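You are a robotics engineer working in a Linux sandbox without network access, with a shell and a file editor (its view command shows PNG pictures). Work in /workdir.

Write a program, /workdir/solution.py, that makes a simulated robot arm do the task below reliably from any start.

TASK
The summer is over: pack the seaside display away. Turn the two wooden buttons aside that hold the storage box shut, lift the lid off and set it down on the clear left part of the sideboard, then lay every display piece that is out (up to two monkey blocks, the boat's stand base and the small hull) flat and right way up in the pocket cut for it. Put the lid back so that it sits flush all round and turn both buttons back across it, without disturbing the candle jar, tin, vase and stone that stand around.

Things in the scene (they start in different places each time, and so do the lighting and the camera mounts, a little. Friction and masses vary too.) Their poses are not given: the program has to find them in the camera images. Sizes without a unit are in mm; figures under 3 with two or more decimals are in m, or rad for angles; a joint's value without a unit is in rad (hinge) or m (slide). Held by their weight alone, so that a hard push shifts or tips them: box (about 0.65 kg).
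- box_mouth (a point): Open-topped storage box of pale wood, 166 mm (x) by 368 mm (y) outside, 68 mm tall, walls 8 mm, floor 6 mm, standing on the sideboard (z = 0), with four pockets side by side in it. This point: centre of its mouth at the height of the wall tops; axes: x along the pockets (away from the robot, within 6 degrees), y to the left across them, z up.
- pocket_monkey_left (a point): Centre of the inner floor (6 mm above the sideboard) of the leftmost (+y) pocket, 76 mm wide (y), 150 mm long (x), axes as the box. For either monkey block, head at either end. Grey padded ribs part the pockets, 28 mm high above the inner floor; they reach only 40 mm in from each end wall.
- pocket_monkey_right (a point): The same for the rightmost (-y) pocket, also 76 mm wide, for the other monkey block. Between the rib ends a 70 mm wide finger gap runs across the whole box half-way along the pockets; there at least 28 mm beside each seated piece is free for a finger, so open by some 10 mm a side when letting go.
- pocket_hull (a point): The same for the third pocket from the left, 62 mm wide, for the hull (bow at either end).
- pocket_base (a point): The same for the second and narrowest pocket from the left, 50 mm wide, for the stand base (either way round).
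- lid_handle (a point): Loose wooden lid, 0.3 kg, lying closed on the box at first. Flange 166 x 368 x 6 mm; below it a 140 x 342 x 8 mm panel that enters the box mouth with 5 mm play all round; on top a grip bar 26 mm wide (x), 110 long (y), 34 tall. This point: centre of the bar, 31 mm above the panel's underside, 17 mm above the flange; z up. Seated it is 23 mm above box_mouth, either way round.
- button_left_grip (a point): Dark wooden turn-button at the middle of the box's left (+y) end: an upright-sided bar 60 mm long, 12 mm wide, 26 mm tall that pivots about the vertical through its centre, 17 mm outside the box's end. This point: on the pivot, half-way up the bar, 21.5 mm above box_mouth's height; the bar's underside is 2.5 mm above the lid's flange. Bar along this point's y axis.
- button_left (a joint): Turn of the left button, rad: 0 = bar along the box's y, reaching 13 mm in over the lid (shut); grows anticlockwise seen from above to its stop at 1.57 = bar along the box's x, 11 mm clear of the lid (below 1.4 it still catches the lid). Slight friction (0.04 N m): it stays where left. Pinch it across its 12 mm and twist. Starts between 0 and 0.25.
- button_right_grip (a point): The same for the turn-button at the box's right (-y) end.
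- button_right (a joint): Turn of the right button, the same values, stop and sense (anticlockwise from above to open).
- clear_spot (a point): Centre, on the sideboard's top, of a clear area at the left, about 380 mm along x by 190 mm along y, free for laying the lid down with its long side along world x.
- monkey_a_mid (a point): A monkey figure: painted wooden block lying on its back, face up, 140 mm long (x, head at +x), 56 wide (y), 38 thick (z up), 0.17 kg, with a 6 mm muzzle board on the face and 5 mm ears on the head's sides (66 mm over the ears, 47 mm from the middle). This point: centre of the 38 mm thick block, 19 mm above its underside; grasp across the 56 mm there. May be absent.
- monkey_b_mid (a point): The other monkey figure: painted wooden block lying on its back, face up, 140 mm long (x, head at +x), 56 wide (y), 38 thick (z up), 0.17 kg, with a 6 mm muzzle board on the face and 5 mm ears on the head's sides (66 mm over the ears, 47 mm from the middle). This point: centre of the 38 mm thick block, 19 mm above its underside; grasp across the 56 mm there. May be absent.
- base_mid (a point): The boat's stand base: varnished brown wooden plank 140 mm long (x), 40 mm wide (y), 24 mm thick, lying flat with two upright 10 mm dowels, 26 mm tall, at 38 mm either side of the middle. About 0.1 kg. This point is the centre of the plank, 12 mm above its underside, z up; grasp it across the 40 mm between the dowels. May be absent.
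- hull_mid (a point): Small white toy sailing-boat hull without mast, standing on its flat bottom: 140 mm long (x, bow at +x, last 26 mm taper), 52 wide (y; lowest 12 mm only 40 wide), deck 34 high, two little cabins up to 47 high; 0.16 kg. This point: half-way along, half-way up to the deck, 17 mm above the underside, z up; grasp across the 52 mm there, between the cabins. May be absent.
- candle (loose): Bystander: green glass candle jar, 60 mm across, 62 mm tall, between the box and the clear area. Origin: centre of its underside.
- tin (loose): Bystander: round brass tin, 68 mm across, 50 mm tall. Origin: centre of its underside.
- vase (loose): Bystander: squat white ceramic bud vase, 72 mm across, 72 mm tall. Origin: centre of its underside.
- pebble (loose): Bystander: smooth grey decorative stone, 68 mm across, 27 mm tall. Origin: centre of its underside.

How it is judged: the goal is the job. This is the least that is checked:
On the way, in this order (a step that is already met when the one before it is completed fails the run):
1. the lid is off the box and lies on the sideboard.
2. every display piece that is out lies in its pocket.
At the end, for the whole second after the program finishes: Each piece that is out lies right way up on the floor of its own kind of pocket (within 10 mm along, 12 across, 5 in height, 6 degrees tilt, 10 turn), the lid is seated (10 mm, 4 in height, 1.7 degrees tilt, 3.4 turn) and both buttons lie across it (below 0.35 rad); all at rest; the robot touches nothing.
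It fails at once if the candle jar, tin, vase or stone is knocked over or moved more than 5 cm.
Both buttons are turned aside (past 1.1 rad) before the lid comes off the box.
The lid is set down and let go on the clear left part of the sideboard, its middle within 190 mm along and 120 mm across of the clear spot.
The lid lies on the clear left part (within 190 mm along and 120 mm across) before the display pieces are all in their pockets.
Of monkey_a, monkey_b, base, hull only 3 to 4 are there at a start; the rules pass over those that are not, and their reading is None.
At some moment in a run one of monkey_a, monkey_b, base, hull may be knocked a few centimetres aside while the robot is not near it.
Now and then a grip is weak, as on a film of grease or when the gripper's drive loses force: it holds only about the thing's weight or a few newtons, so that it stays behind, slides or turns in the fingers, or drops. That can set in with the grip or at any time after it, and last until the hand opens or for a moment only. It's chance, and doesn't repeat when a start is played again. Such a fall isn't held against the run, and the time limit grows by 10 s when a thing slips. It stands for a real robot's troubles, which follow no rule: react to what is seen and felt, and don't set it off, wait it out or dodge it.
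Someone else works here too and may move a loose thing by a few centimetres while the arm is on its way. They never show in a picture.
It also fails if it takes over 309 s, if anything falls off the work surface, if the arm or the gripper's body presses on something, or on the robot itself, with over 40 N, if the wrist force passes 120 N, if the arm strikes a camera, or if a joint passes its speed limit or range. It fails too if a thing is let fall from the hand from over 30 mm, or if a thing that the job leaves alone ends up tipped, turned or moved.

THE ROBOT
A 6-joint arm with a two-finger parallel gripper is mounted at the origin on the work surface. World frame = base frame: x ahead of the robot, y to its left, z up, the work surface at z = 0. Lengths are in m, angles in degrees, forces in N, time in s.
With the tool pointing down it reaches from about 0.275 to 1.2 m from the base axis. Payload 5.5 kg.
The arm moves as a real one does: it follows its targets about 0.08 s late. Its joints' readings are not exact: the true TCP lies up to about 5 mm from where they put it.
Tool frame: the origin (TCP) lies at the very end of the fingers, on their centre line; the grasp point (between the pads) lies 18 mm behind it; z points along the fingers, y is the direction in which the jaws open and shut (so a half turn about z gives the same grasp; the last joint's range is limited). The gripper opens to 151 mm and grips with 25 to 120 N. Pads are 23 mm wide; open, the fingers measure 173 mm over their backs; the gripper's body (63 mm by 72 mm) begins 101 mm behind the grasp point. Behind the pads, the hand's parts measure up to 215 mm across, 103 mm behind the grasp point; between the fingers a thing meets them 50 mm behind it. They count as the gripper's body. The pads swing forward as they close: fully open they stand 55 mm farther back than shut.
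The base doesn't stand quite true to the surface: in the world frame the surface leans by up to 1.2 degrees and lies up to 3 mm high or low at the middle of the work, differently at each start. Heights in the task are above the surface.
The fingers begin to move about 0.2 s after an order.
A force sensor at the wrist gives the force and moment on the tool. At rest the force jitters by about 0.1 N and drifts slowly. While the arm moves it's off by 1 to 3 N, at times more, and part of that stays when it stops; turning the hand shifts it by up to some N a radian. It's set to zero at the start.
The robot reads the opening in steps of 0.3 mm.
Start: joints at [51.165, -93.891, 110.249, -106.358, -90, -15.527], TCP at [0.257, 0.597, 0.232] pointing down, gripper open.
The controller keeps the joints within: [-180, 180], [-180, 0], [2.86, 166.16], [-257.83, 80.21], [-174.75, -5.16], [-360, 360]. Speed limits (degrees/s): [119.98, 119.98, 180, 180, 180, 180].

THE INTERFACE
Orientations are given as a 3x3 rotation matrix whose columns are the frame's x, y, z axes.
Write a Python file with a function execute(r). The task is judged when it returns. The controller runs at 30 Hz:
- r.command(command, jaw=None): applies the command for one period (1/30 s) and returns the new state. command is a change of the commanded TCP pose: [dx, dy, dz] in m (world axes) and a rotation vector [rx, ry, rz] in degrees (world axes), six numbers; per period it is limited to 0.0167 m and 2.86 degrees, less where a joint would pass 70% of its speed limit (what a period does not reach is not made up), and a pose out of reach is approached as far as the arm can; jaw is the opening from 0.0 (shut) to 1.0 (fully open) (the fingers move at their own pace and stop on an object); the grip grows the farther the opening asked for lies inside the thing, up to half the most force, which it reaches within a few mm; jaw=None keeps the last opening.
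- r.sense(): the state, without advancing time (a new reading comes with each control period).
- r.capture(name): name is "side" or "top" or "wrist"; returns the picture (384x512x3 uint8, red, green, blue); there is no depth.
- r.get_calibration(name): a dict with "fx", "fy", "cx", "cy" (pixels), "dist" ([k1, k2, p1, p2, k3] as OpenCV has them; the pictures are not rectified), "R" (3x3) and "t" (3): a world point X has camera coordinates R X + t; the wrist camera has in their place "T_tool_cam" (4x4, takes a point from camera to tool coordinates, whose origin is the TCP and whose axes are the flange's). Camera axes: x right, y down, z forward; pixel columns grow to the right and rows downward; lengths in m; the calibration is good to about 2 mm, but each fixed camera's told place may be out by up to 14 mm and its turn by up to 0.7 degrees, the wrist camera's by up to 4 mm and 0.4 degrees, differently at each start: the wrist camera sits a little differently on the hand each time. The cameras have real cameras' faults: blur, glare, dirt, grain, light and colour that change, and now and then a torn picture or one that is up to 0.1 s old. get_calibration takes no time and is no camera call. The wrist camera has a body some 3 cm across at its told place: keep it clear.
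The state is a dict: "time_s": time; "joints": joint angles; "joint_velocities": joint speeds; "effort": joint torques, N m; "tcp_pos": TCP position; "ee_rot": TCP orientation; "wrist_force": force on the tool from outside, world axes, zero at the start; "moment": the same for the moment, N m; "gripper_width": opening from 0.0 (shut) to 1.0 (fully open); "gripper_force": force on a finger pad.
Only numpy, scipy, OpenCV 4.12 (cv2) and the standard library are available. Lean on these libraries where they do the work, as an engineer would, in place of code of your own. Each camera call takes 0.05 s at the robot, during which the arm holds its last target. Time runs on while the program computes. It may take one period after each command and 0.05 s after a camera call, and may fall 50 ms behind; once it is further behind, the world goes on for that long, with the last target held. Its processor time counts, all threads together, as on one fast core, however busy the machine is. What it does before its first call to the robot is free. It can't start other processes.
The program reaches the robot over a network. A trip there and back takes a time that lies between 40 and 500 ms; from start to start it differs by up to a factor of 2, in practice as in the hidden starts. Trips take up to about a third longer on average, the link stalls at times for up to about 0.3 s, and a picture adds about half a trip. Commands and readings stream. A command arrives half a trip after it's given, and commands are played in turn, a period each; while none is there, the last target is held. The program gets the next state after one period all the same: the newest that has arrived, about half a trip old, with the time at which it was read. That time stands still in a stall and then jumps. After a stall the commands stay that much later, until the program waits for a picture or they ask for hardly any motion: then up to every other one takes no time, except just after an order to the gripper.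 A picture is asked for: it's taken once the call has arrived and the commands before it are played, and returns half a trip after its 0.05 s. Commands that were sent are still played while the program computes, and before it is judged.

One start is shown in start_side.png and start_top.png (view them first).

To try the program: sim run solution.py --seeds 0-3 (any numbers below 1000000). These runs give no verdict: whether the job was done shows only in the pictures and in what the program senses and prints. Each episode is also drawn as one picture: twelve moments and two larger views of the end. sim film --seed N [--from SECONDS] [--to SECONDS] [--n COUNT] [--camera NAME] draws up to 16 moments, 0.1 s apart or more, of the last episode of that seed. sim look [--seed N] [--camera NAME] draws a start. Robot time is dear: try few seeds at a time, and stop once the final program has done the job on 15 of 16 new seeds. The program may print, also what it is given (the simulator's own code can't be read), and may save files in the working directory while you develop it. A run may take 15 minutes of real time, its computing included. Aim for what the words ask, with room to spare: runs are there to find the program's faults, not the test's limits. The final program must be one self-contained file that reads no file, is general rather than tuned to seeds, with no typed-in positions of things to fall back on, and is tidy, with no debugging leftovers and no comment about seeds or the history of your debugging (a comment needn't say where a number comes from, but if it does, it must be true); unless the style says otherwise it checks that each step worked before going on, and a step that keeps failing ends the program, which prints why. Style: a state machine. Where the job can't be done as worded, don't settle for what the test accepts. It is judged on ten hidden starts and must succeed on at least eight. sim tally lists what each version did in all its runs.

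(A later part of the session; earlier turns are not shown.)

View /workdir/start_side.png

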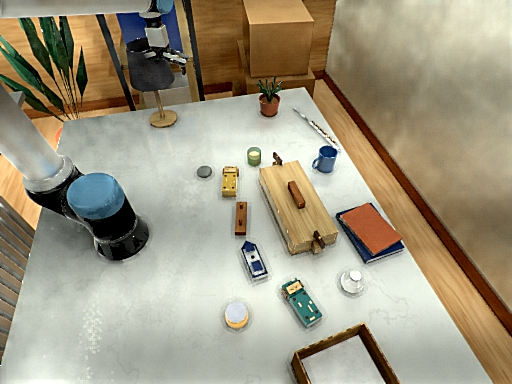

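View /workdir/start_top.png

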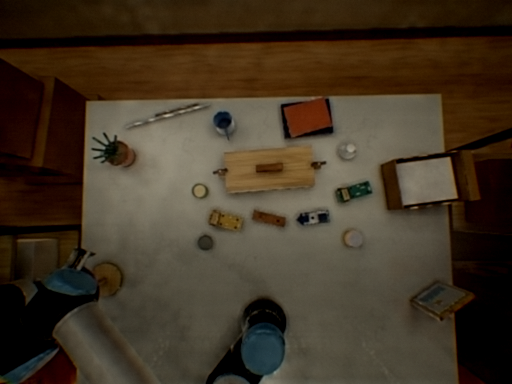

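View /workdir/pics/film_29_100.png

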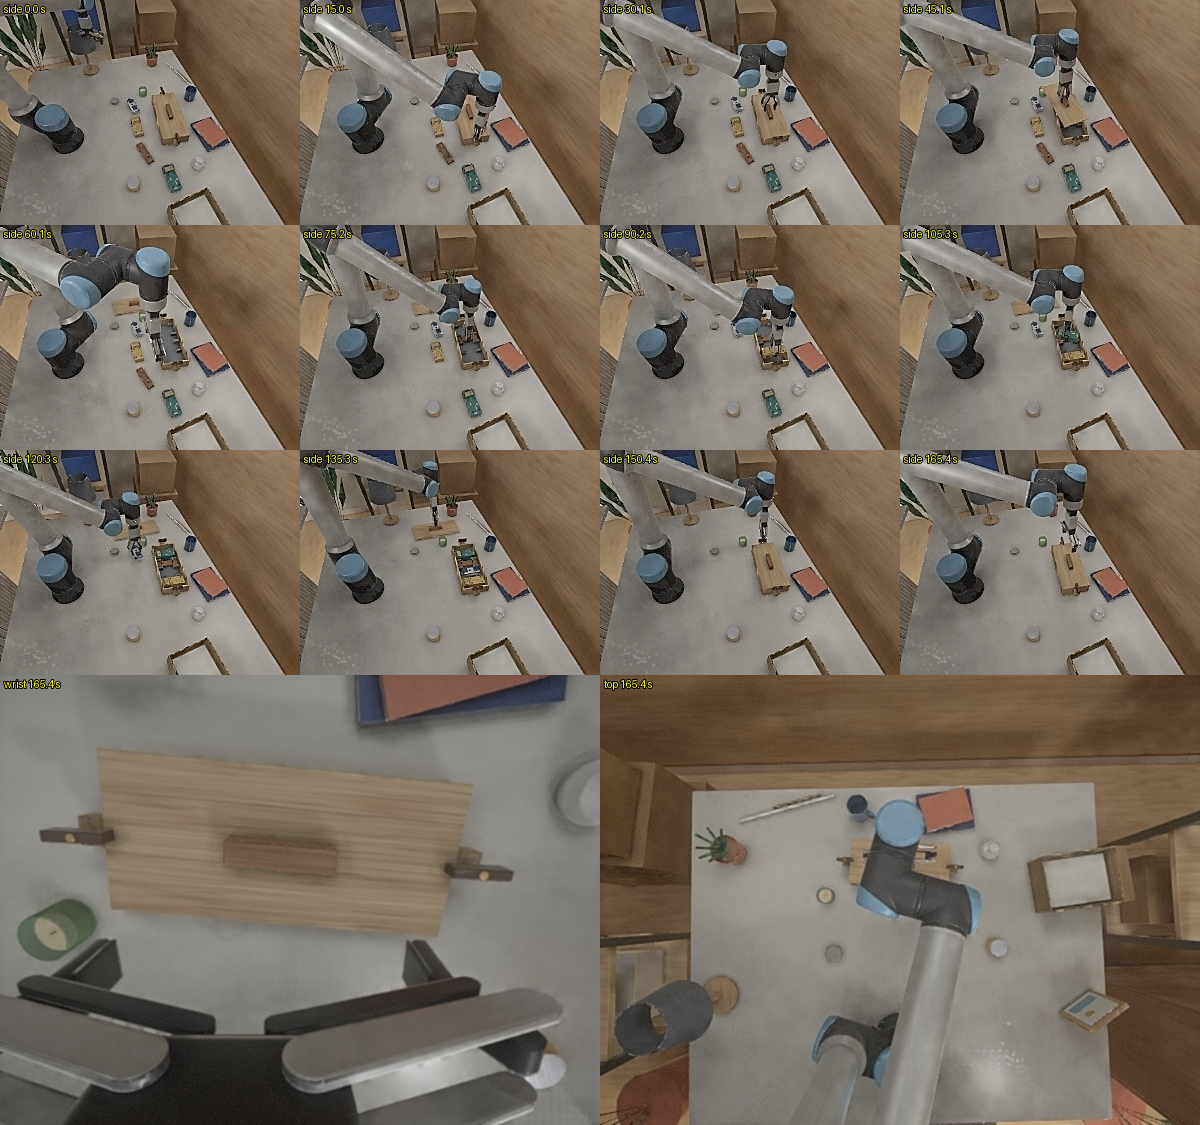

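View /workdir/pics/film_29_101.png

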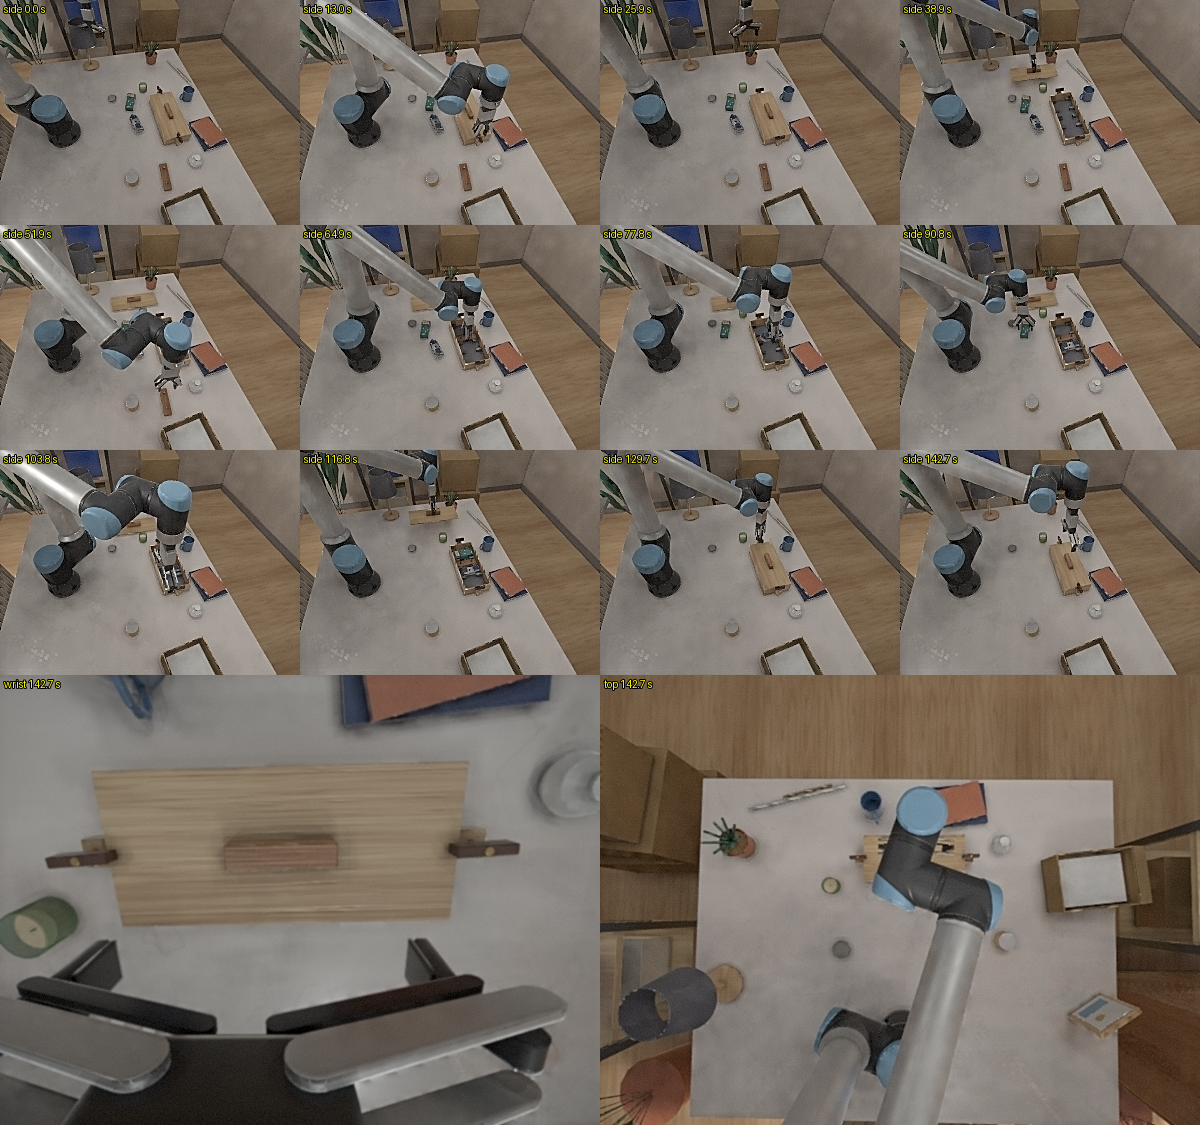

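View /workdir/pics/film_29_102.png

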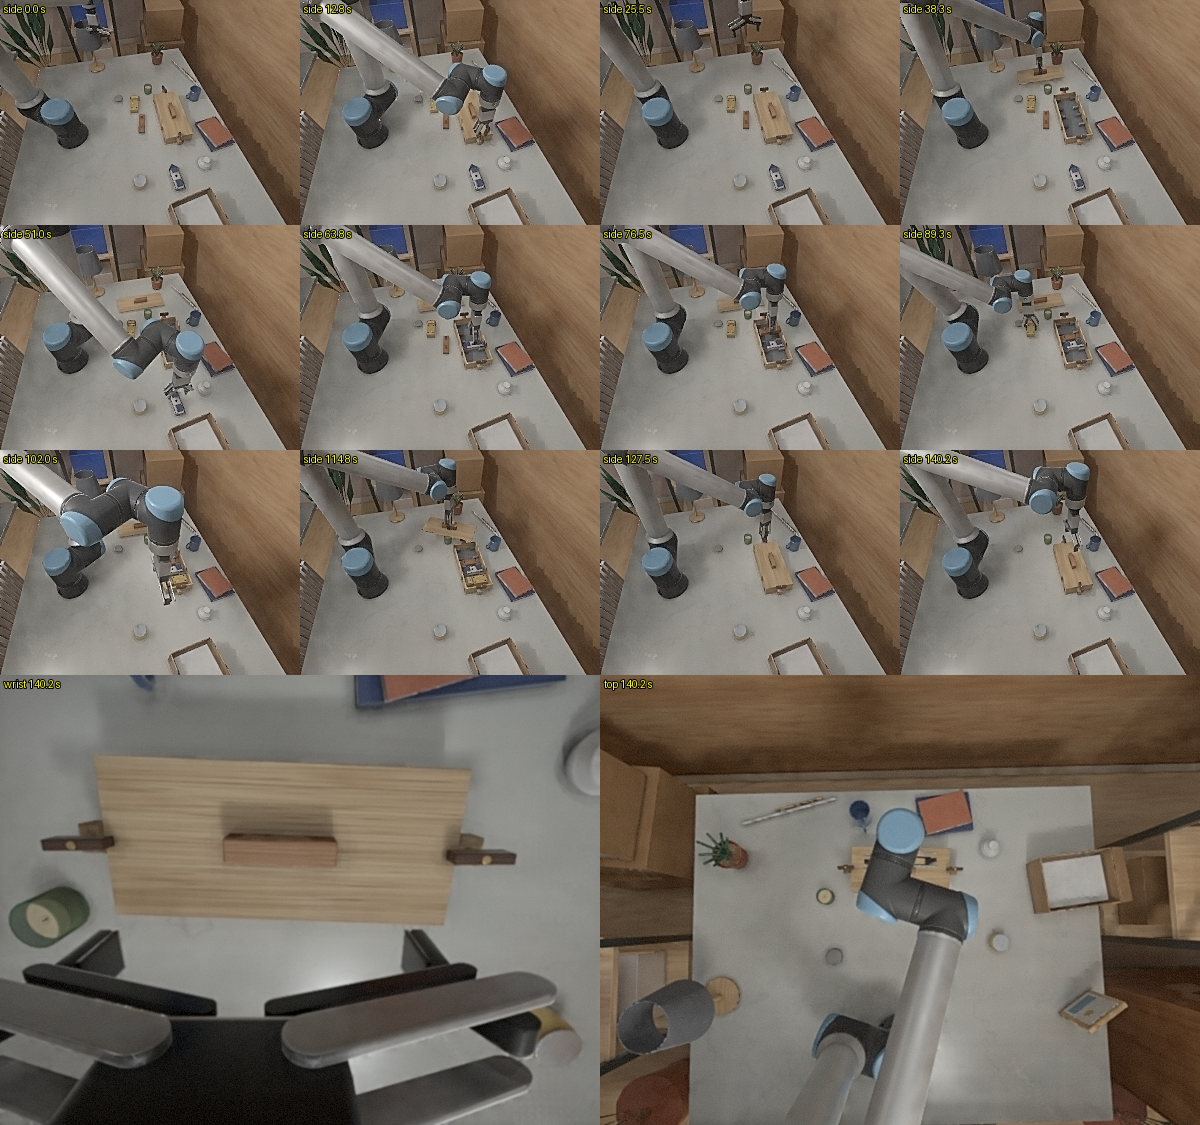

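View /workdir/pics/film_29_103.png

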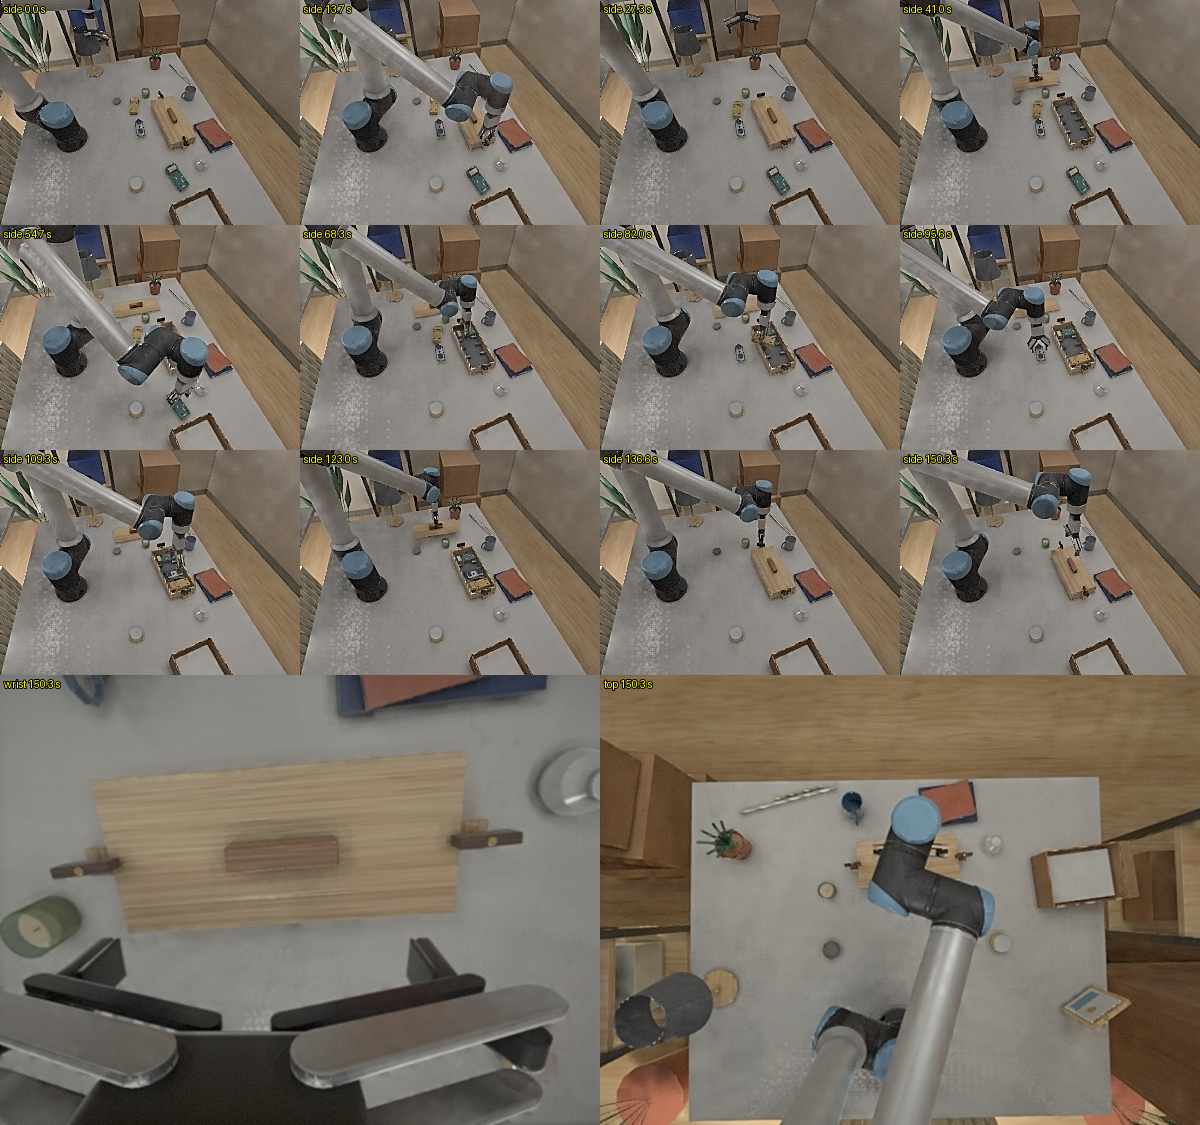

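```bash
cd /workdir; sim run solution.py --seeds 104-107 2>&1 | tail -60; sim tally | tail -1
```

```text
seed 104: ran (157.98 s, 9.12 s of it while the program computed)
  peaks (forces smoothed over 0.04 s; joint_speed as a share of its limit): {'wrist_N': 22.92, 'joint_speed': 0.56}; upsets: ['monkey_a knocked at 29.1 s']
  printed:
    Packed 4 pieces and shut the box in 156 s.
seed 105: ran (159.43 s, 9.28 s of it while the program computed)
  peaks (forces smoothed over 0.04 s; joint_speed as a share of its limit): {'wrist_N': 22.76, 'joint_speed': 0.56}; upsets: ['monkey_b knocked at 29.1 s', 'monkey_a was moved 29 mm at 52.6 s']
  printed:
    123 s: lift (lid): it does not sit squarely in the fingers
    Packed 3 pieces and shut the box in 158 s.
seed 106: ran (167.52 s, 11.67 s of it while the program computed)
  peaks (forces smoothed over 0.04 s; joint_speed as a share of its limit): {'wrist_N': 22.88, 'joint_speed': 0.57}; upsets: ['monkey_a knocked at 45.1 s']
  printed:
    93 s: lift (stand base): it slipped out of the hand
    129 s: bring (lid): it fell out of the hand
    Packed 3 pieces and shut the box in 166 s.
seed 107: ran (148.28 s, 9.4 s of it while the program computed)
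  peaks (forces smoothed over 0.04 s; joint_speed as a share of its limit): {'wrist_N': 22.42, 'joint_speed': 0.56}; upsets: ['base knocked at 51.3 s']
  printed:
    Packed 3 pieces and shut the box in 147 s.
seed 104 drawn, picture: /workdir/pics/film_33_104.png
seed 105 drawn, picture: /workdir/pics/film_33_105.png
seed 106 drawn, picture: /workdir/pics/film_33_106.png
seed 107 drawn, picture: /workdir/pics/film_33_107.png
4 run
version 14, solution.py as it stands: 8 runs, on seeds 100-107; peak wrist force 28 N, highest fall 5 mm, largest shift of a thing to be left alone 1 mm
```

View /workdir/pics/film_33_104.png

View /workdir/pics/film_33_105.png

View /workdir/pics/film_33_106.png

View /workdir/pics/film_33_107.png

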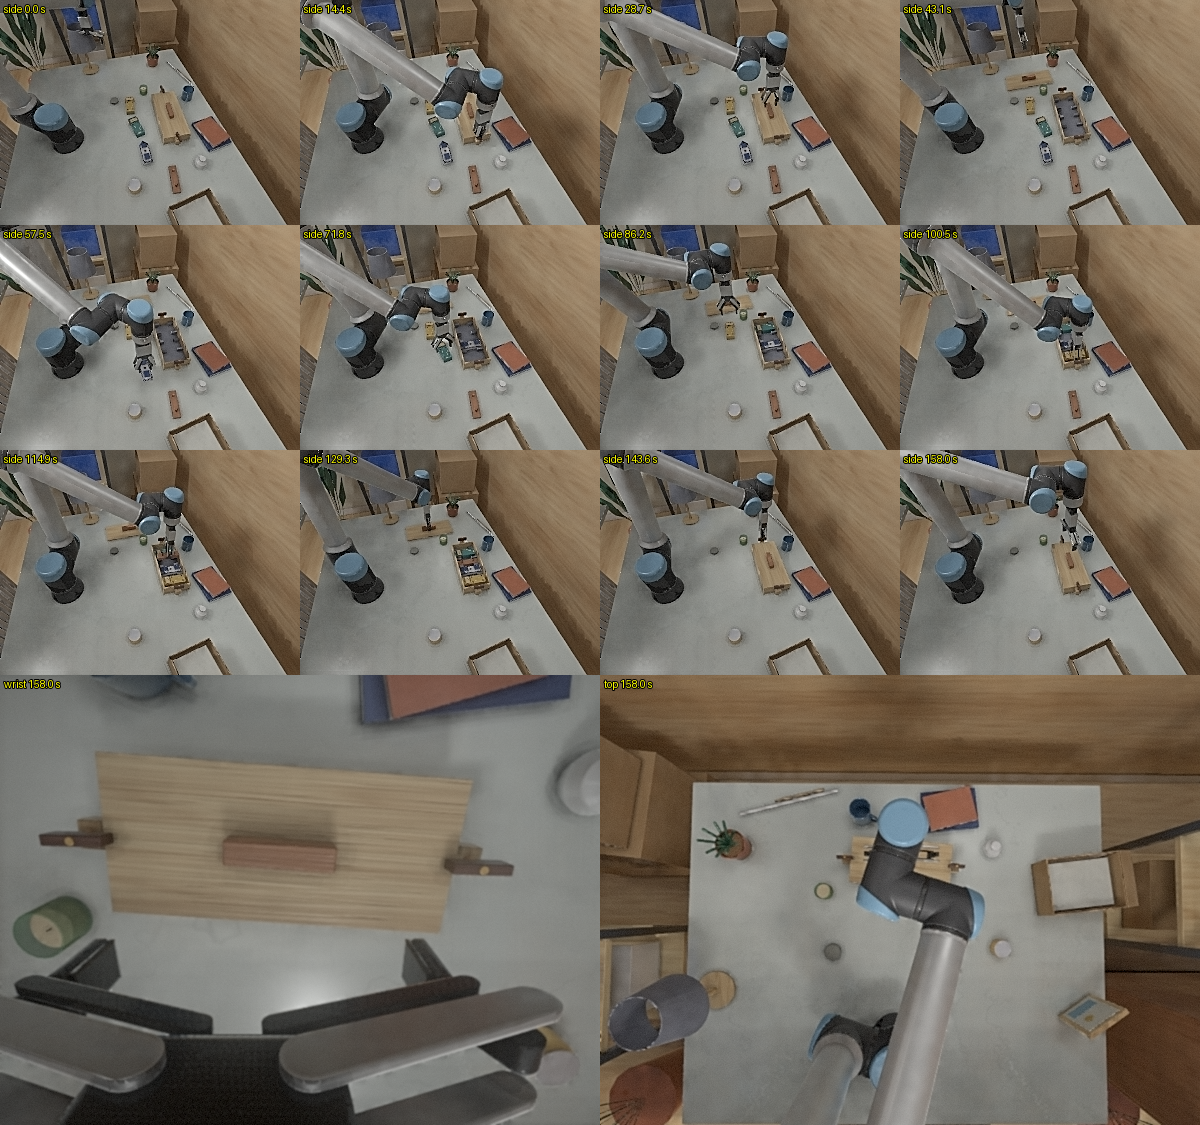

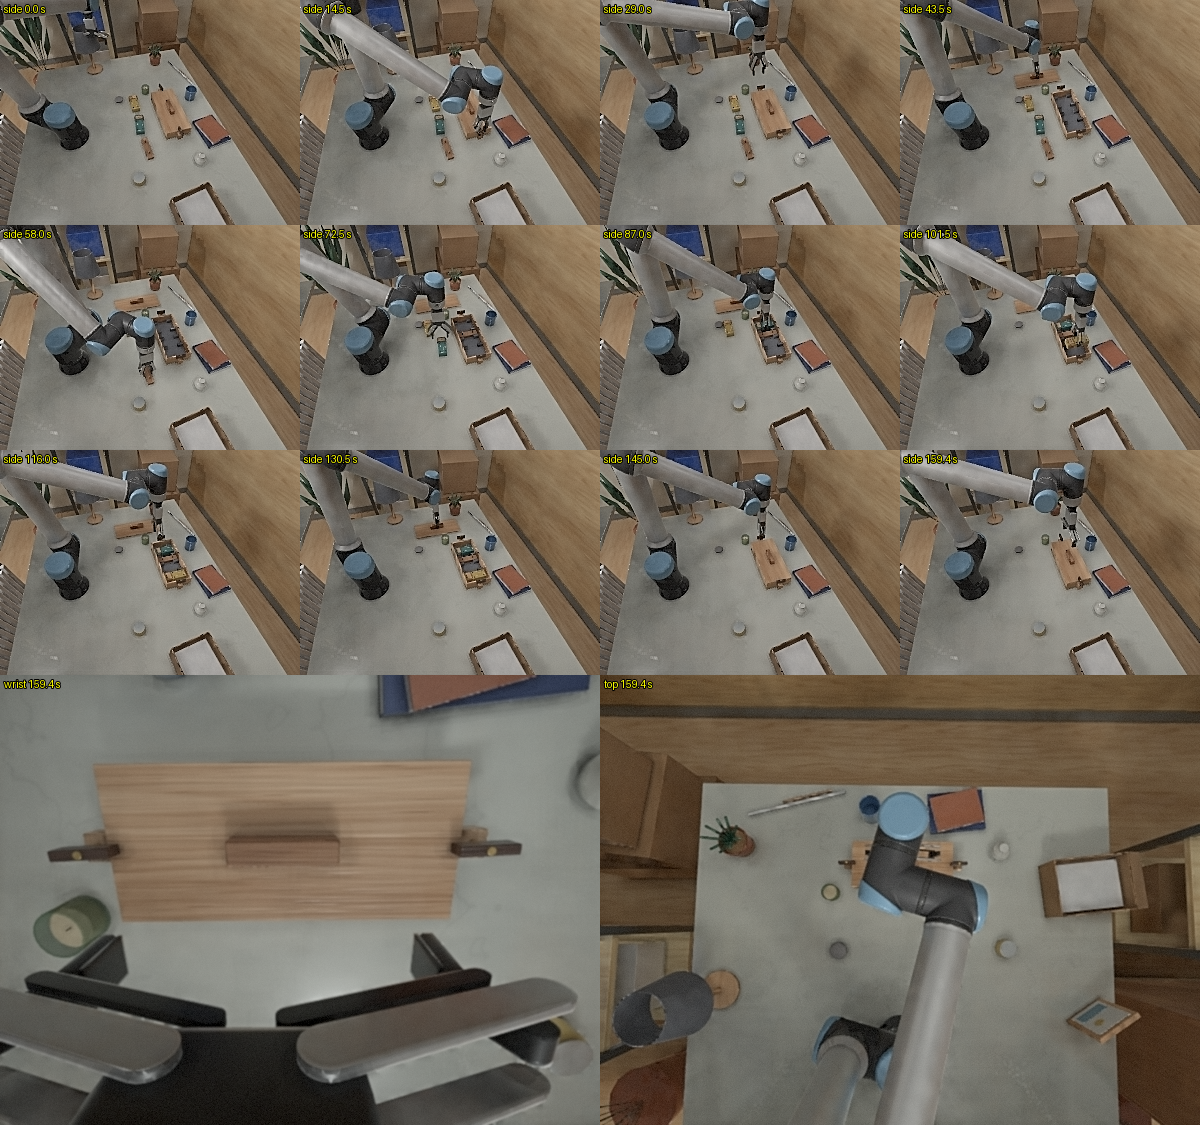

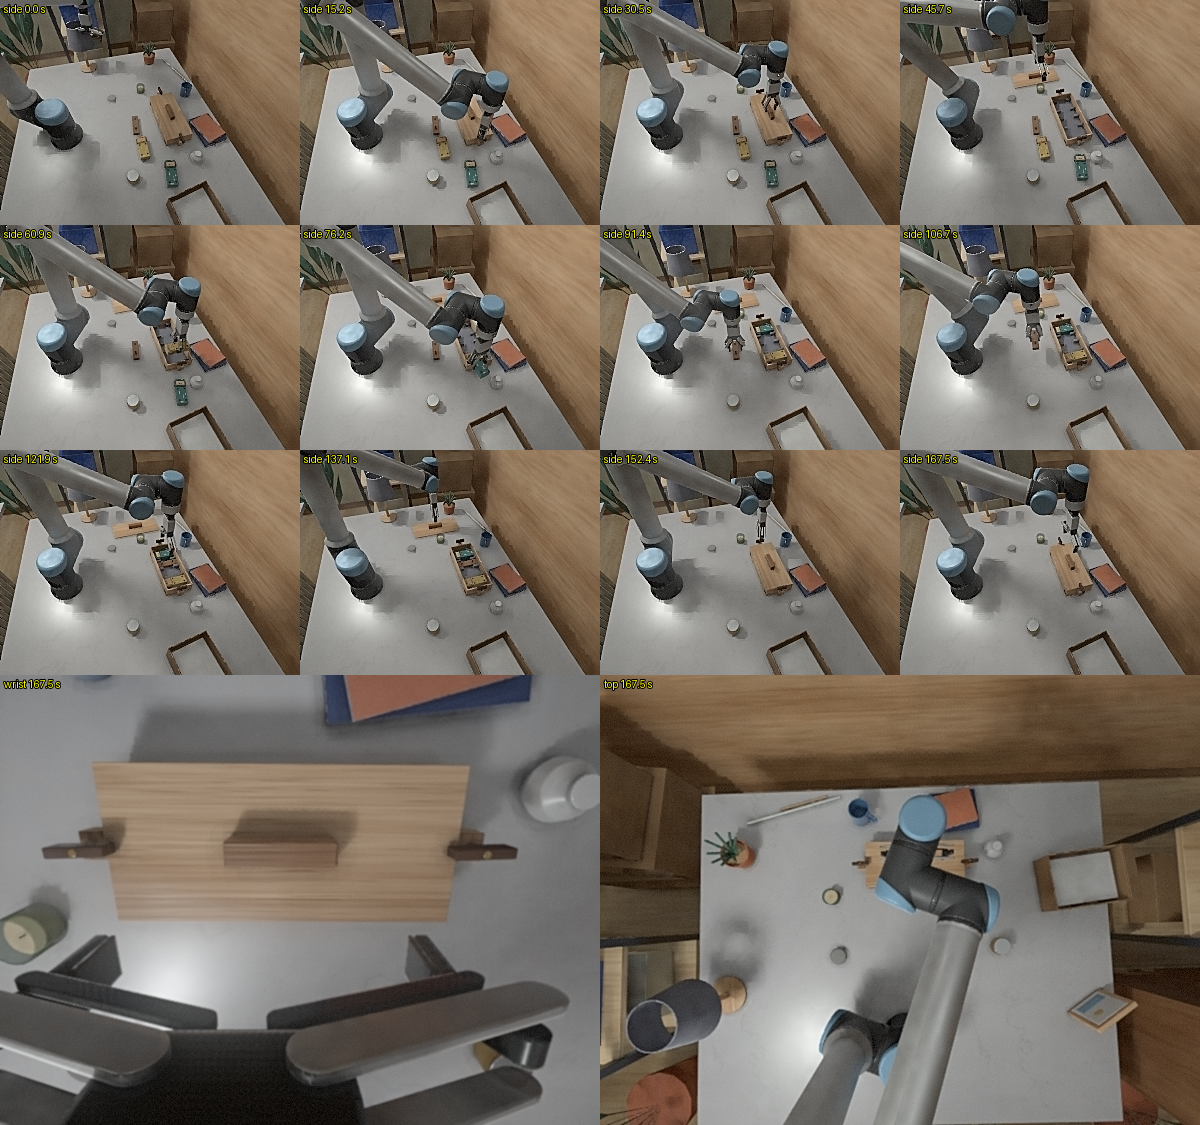

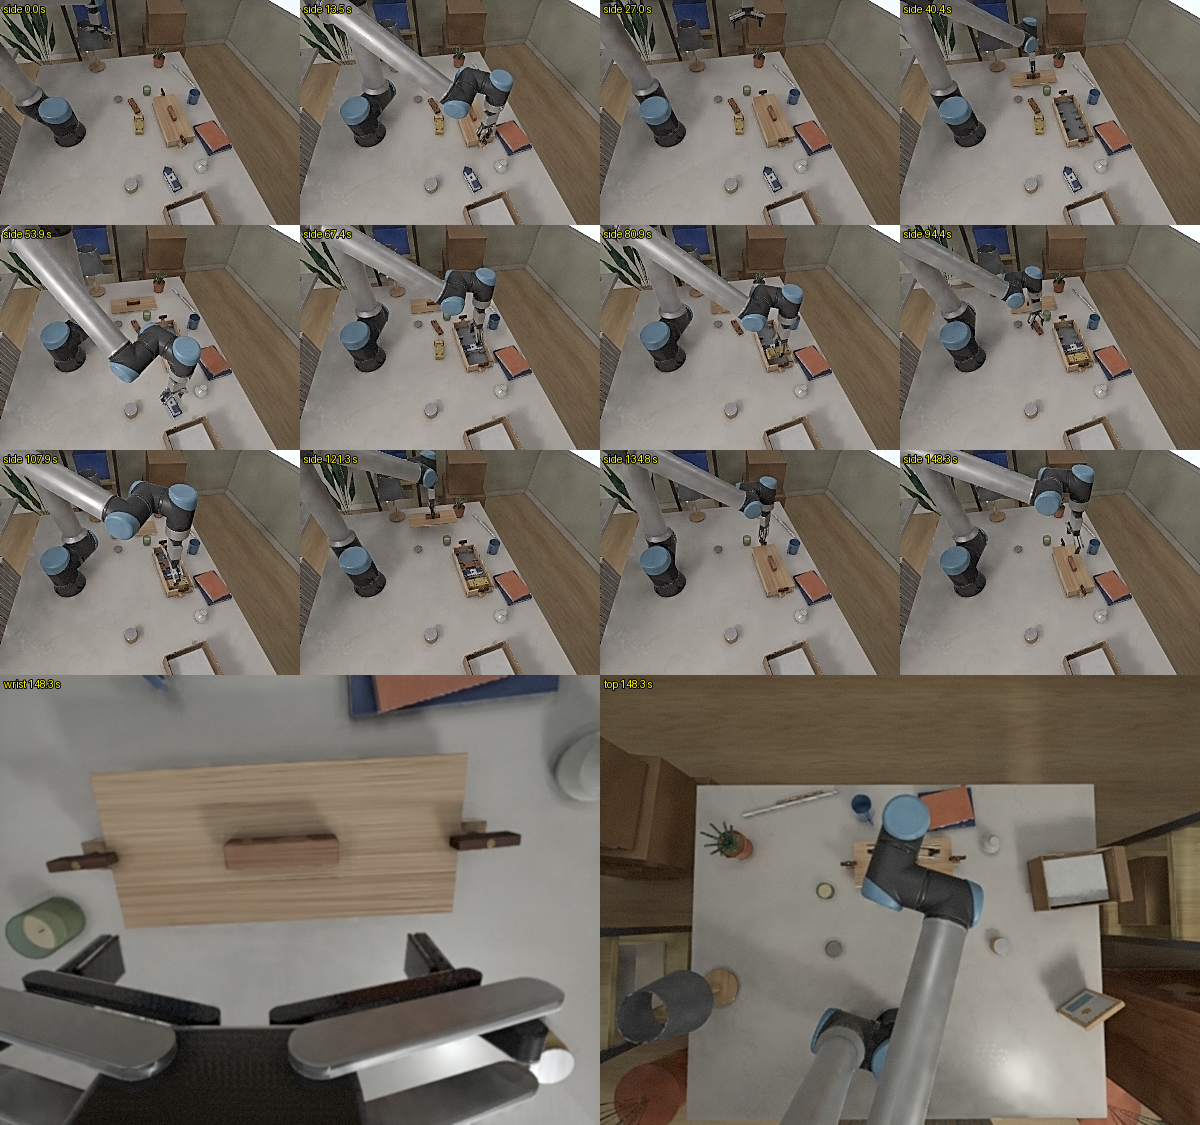

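```bash
cd /workdir; sim run solution.py --seeds 108-111 2>&1 | tail -60; sim tally | tail -1
```

```text
seed 108: ran (152.87 s, 9.33 s of it while the program computed)
  peaks (forces smoothed over 0.04 s; joint_speed as a share of its limit): {'wrist_N': 43.1, 'joint_speed': 0.56}; upsets: ['monkey_a was moved 27 mm at 11.7 s', 'monkey_b knocked at 53.9 s']
  printed:
    32 s: lift (lid): it does not sit squarely in the fingers
    39 s: lift (lid): it does not sit squarely in the fingers
    Packed 3 pieces and shut the box in 151 s.
seed 109: ran (169.52 s, 9.62 s of it while the program computed)
  peaks (forces smoothed over 0.04 s; joint_speed as a share of its limit): {'wrist_N': 21.99, 'joint_speed': 0.56}
  printed:
    Packed 4 pieces and shut the box in 168 s.
seed 110: ran (161.52 s, 10.47 s of it while the program computed)
  peaks (forces smoothed over 0.04 s; joint_speed as a share of its limit): {'wrist_N': 25.85, 'joint_speed': 0.56}; upsets: ['monkey_b knocked at 48.8 s']
  printed:
    58 s: bring (teal monkey): it fell out of the hand
    Packed 3 pieces and shut the box in 160 s.
seed 111: ran (144.09 s, 9.7 s of it while the program computed)
  peaks (forces smoothed over 0.04 s; joint_speed as a share of its limit): {'wrist_N': 27.45, 'joint_speed': 0.56}; upsets: ['monkey_a knocked at 12.8 s']
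  printed:
    Packed 3 pieces and shut the box in 142 s.
seed 108 drawn, picture: /workdir/pics/film_37_108.png
seed 109 drawn, picture: /workdir/pics/film_37_109.png
seed 110 drawn, picture: /workdir/pics/film_37_110.png
seed 111 drawn, picture: /workdir/pics/film_37_111.png
4 run
version 14, solution.py as it stands: 12 runs, on seeds 100-111; peak wrist force 43 N, highest fall 5 mm, largest shift of a thing to be left alone 1 mm
```

View /workdir/pics/film_37_108.png

View /workdir/pics/film_37_109.png

View /workdir/pics/film_37_110.png

View /workdir/pics/film_37_111.png

```bash
cd /workdir; sim film --seed 108 --from 29 --to 47 --n 16 --camera wrist
```

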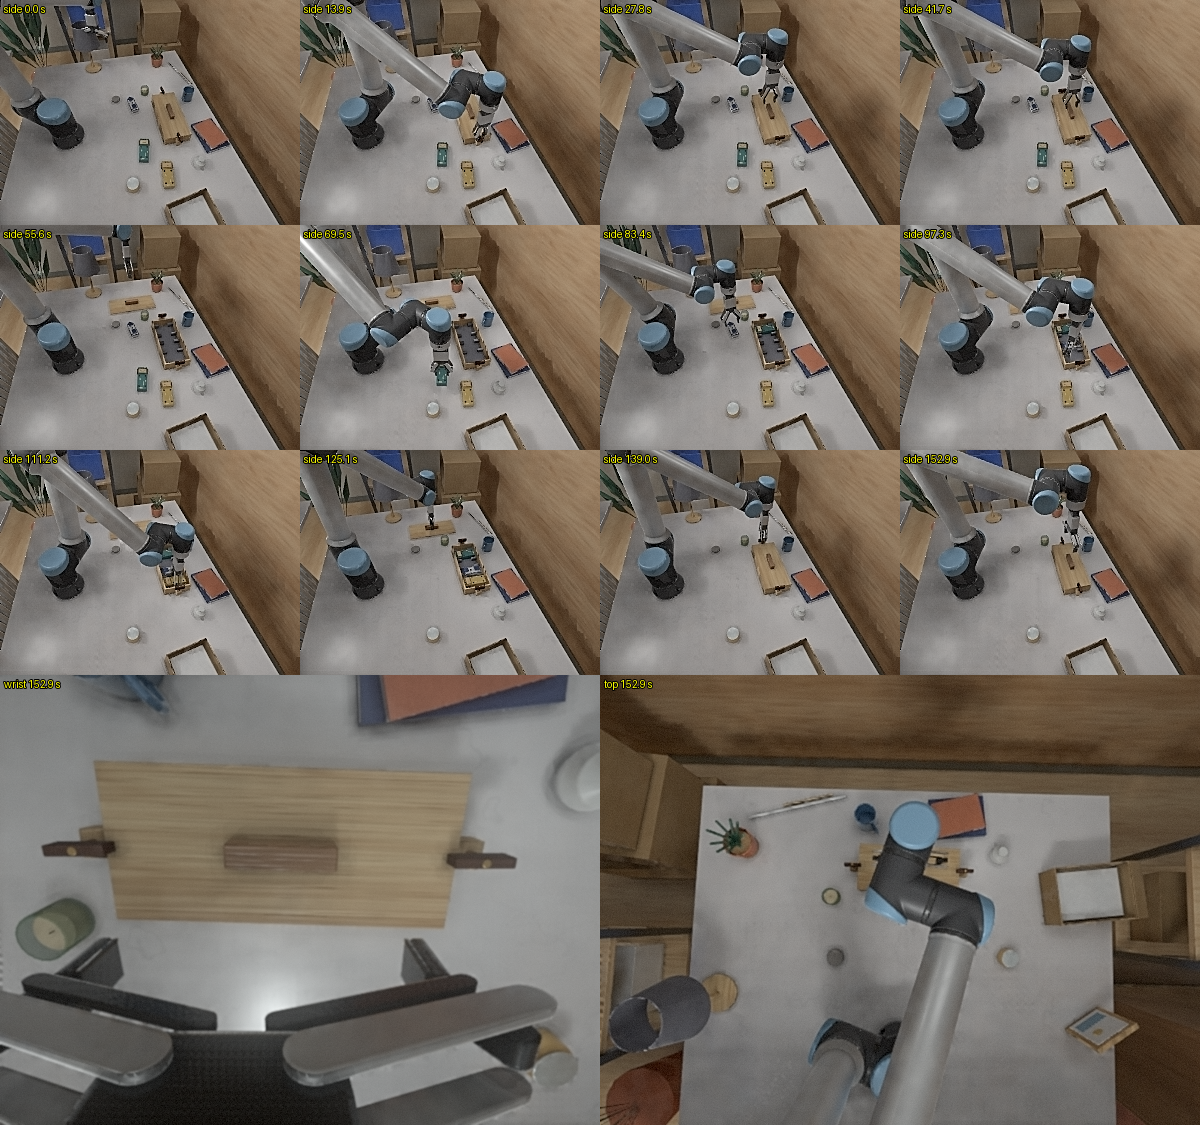

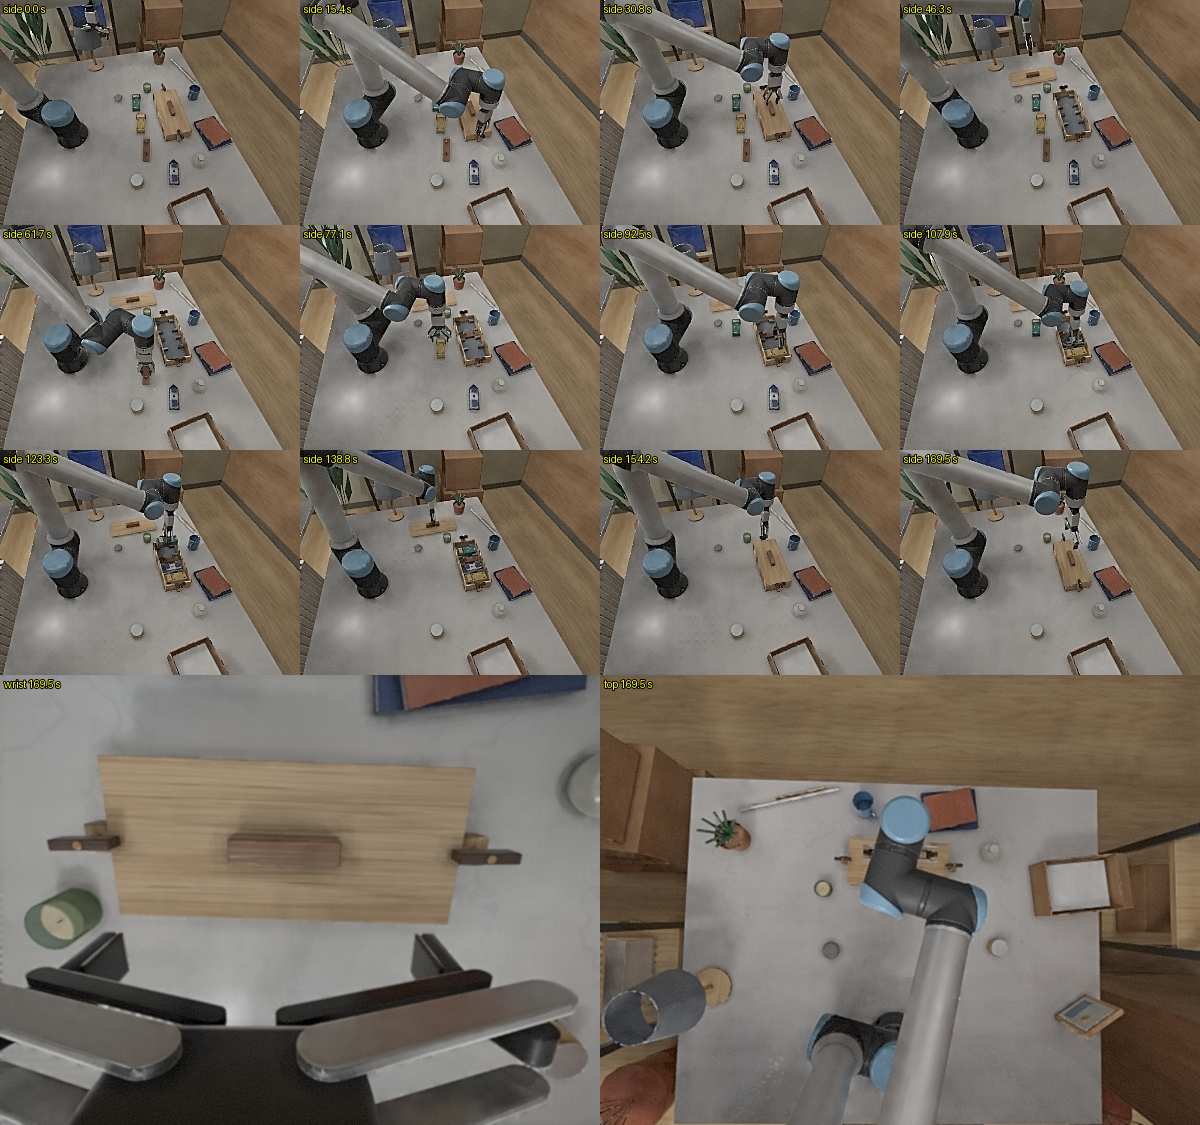

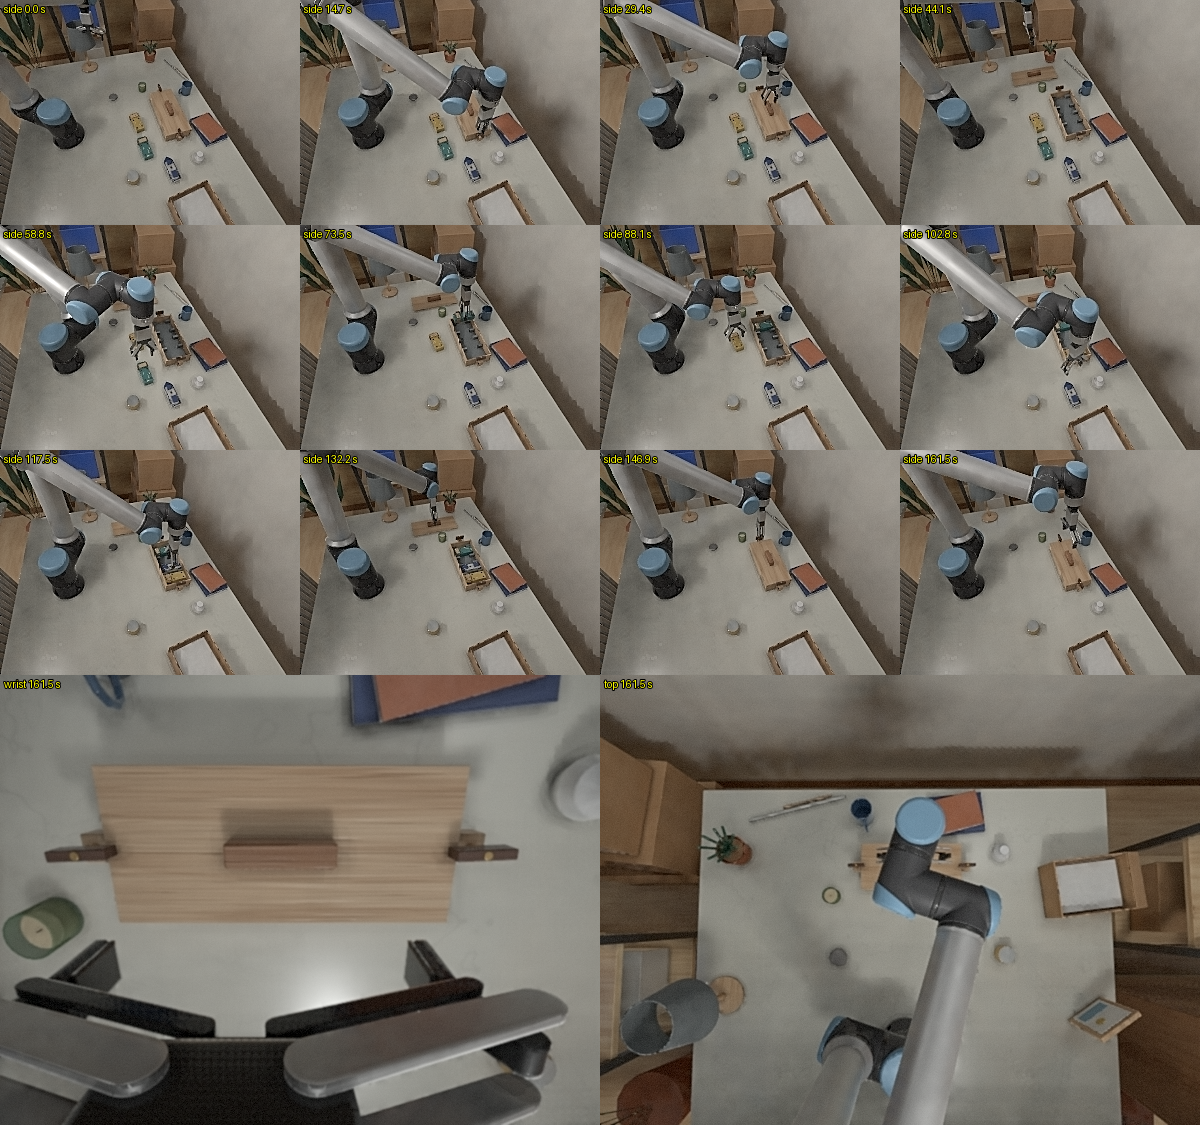

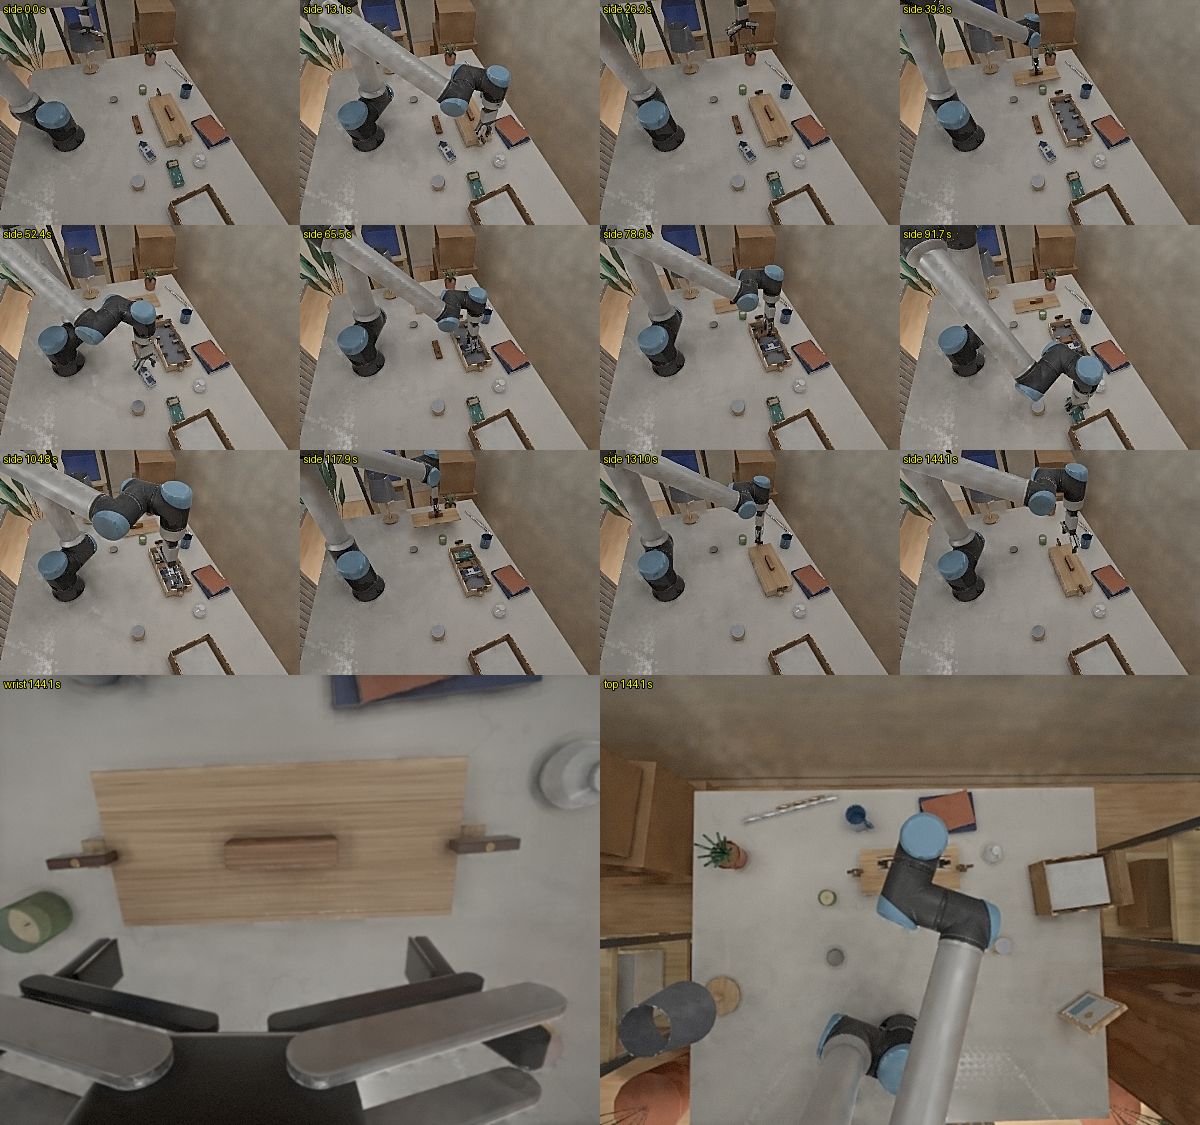

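```text
picture: /workdir/pics/part_0_108.png
```

View /workdir/pics/part_0_108.png

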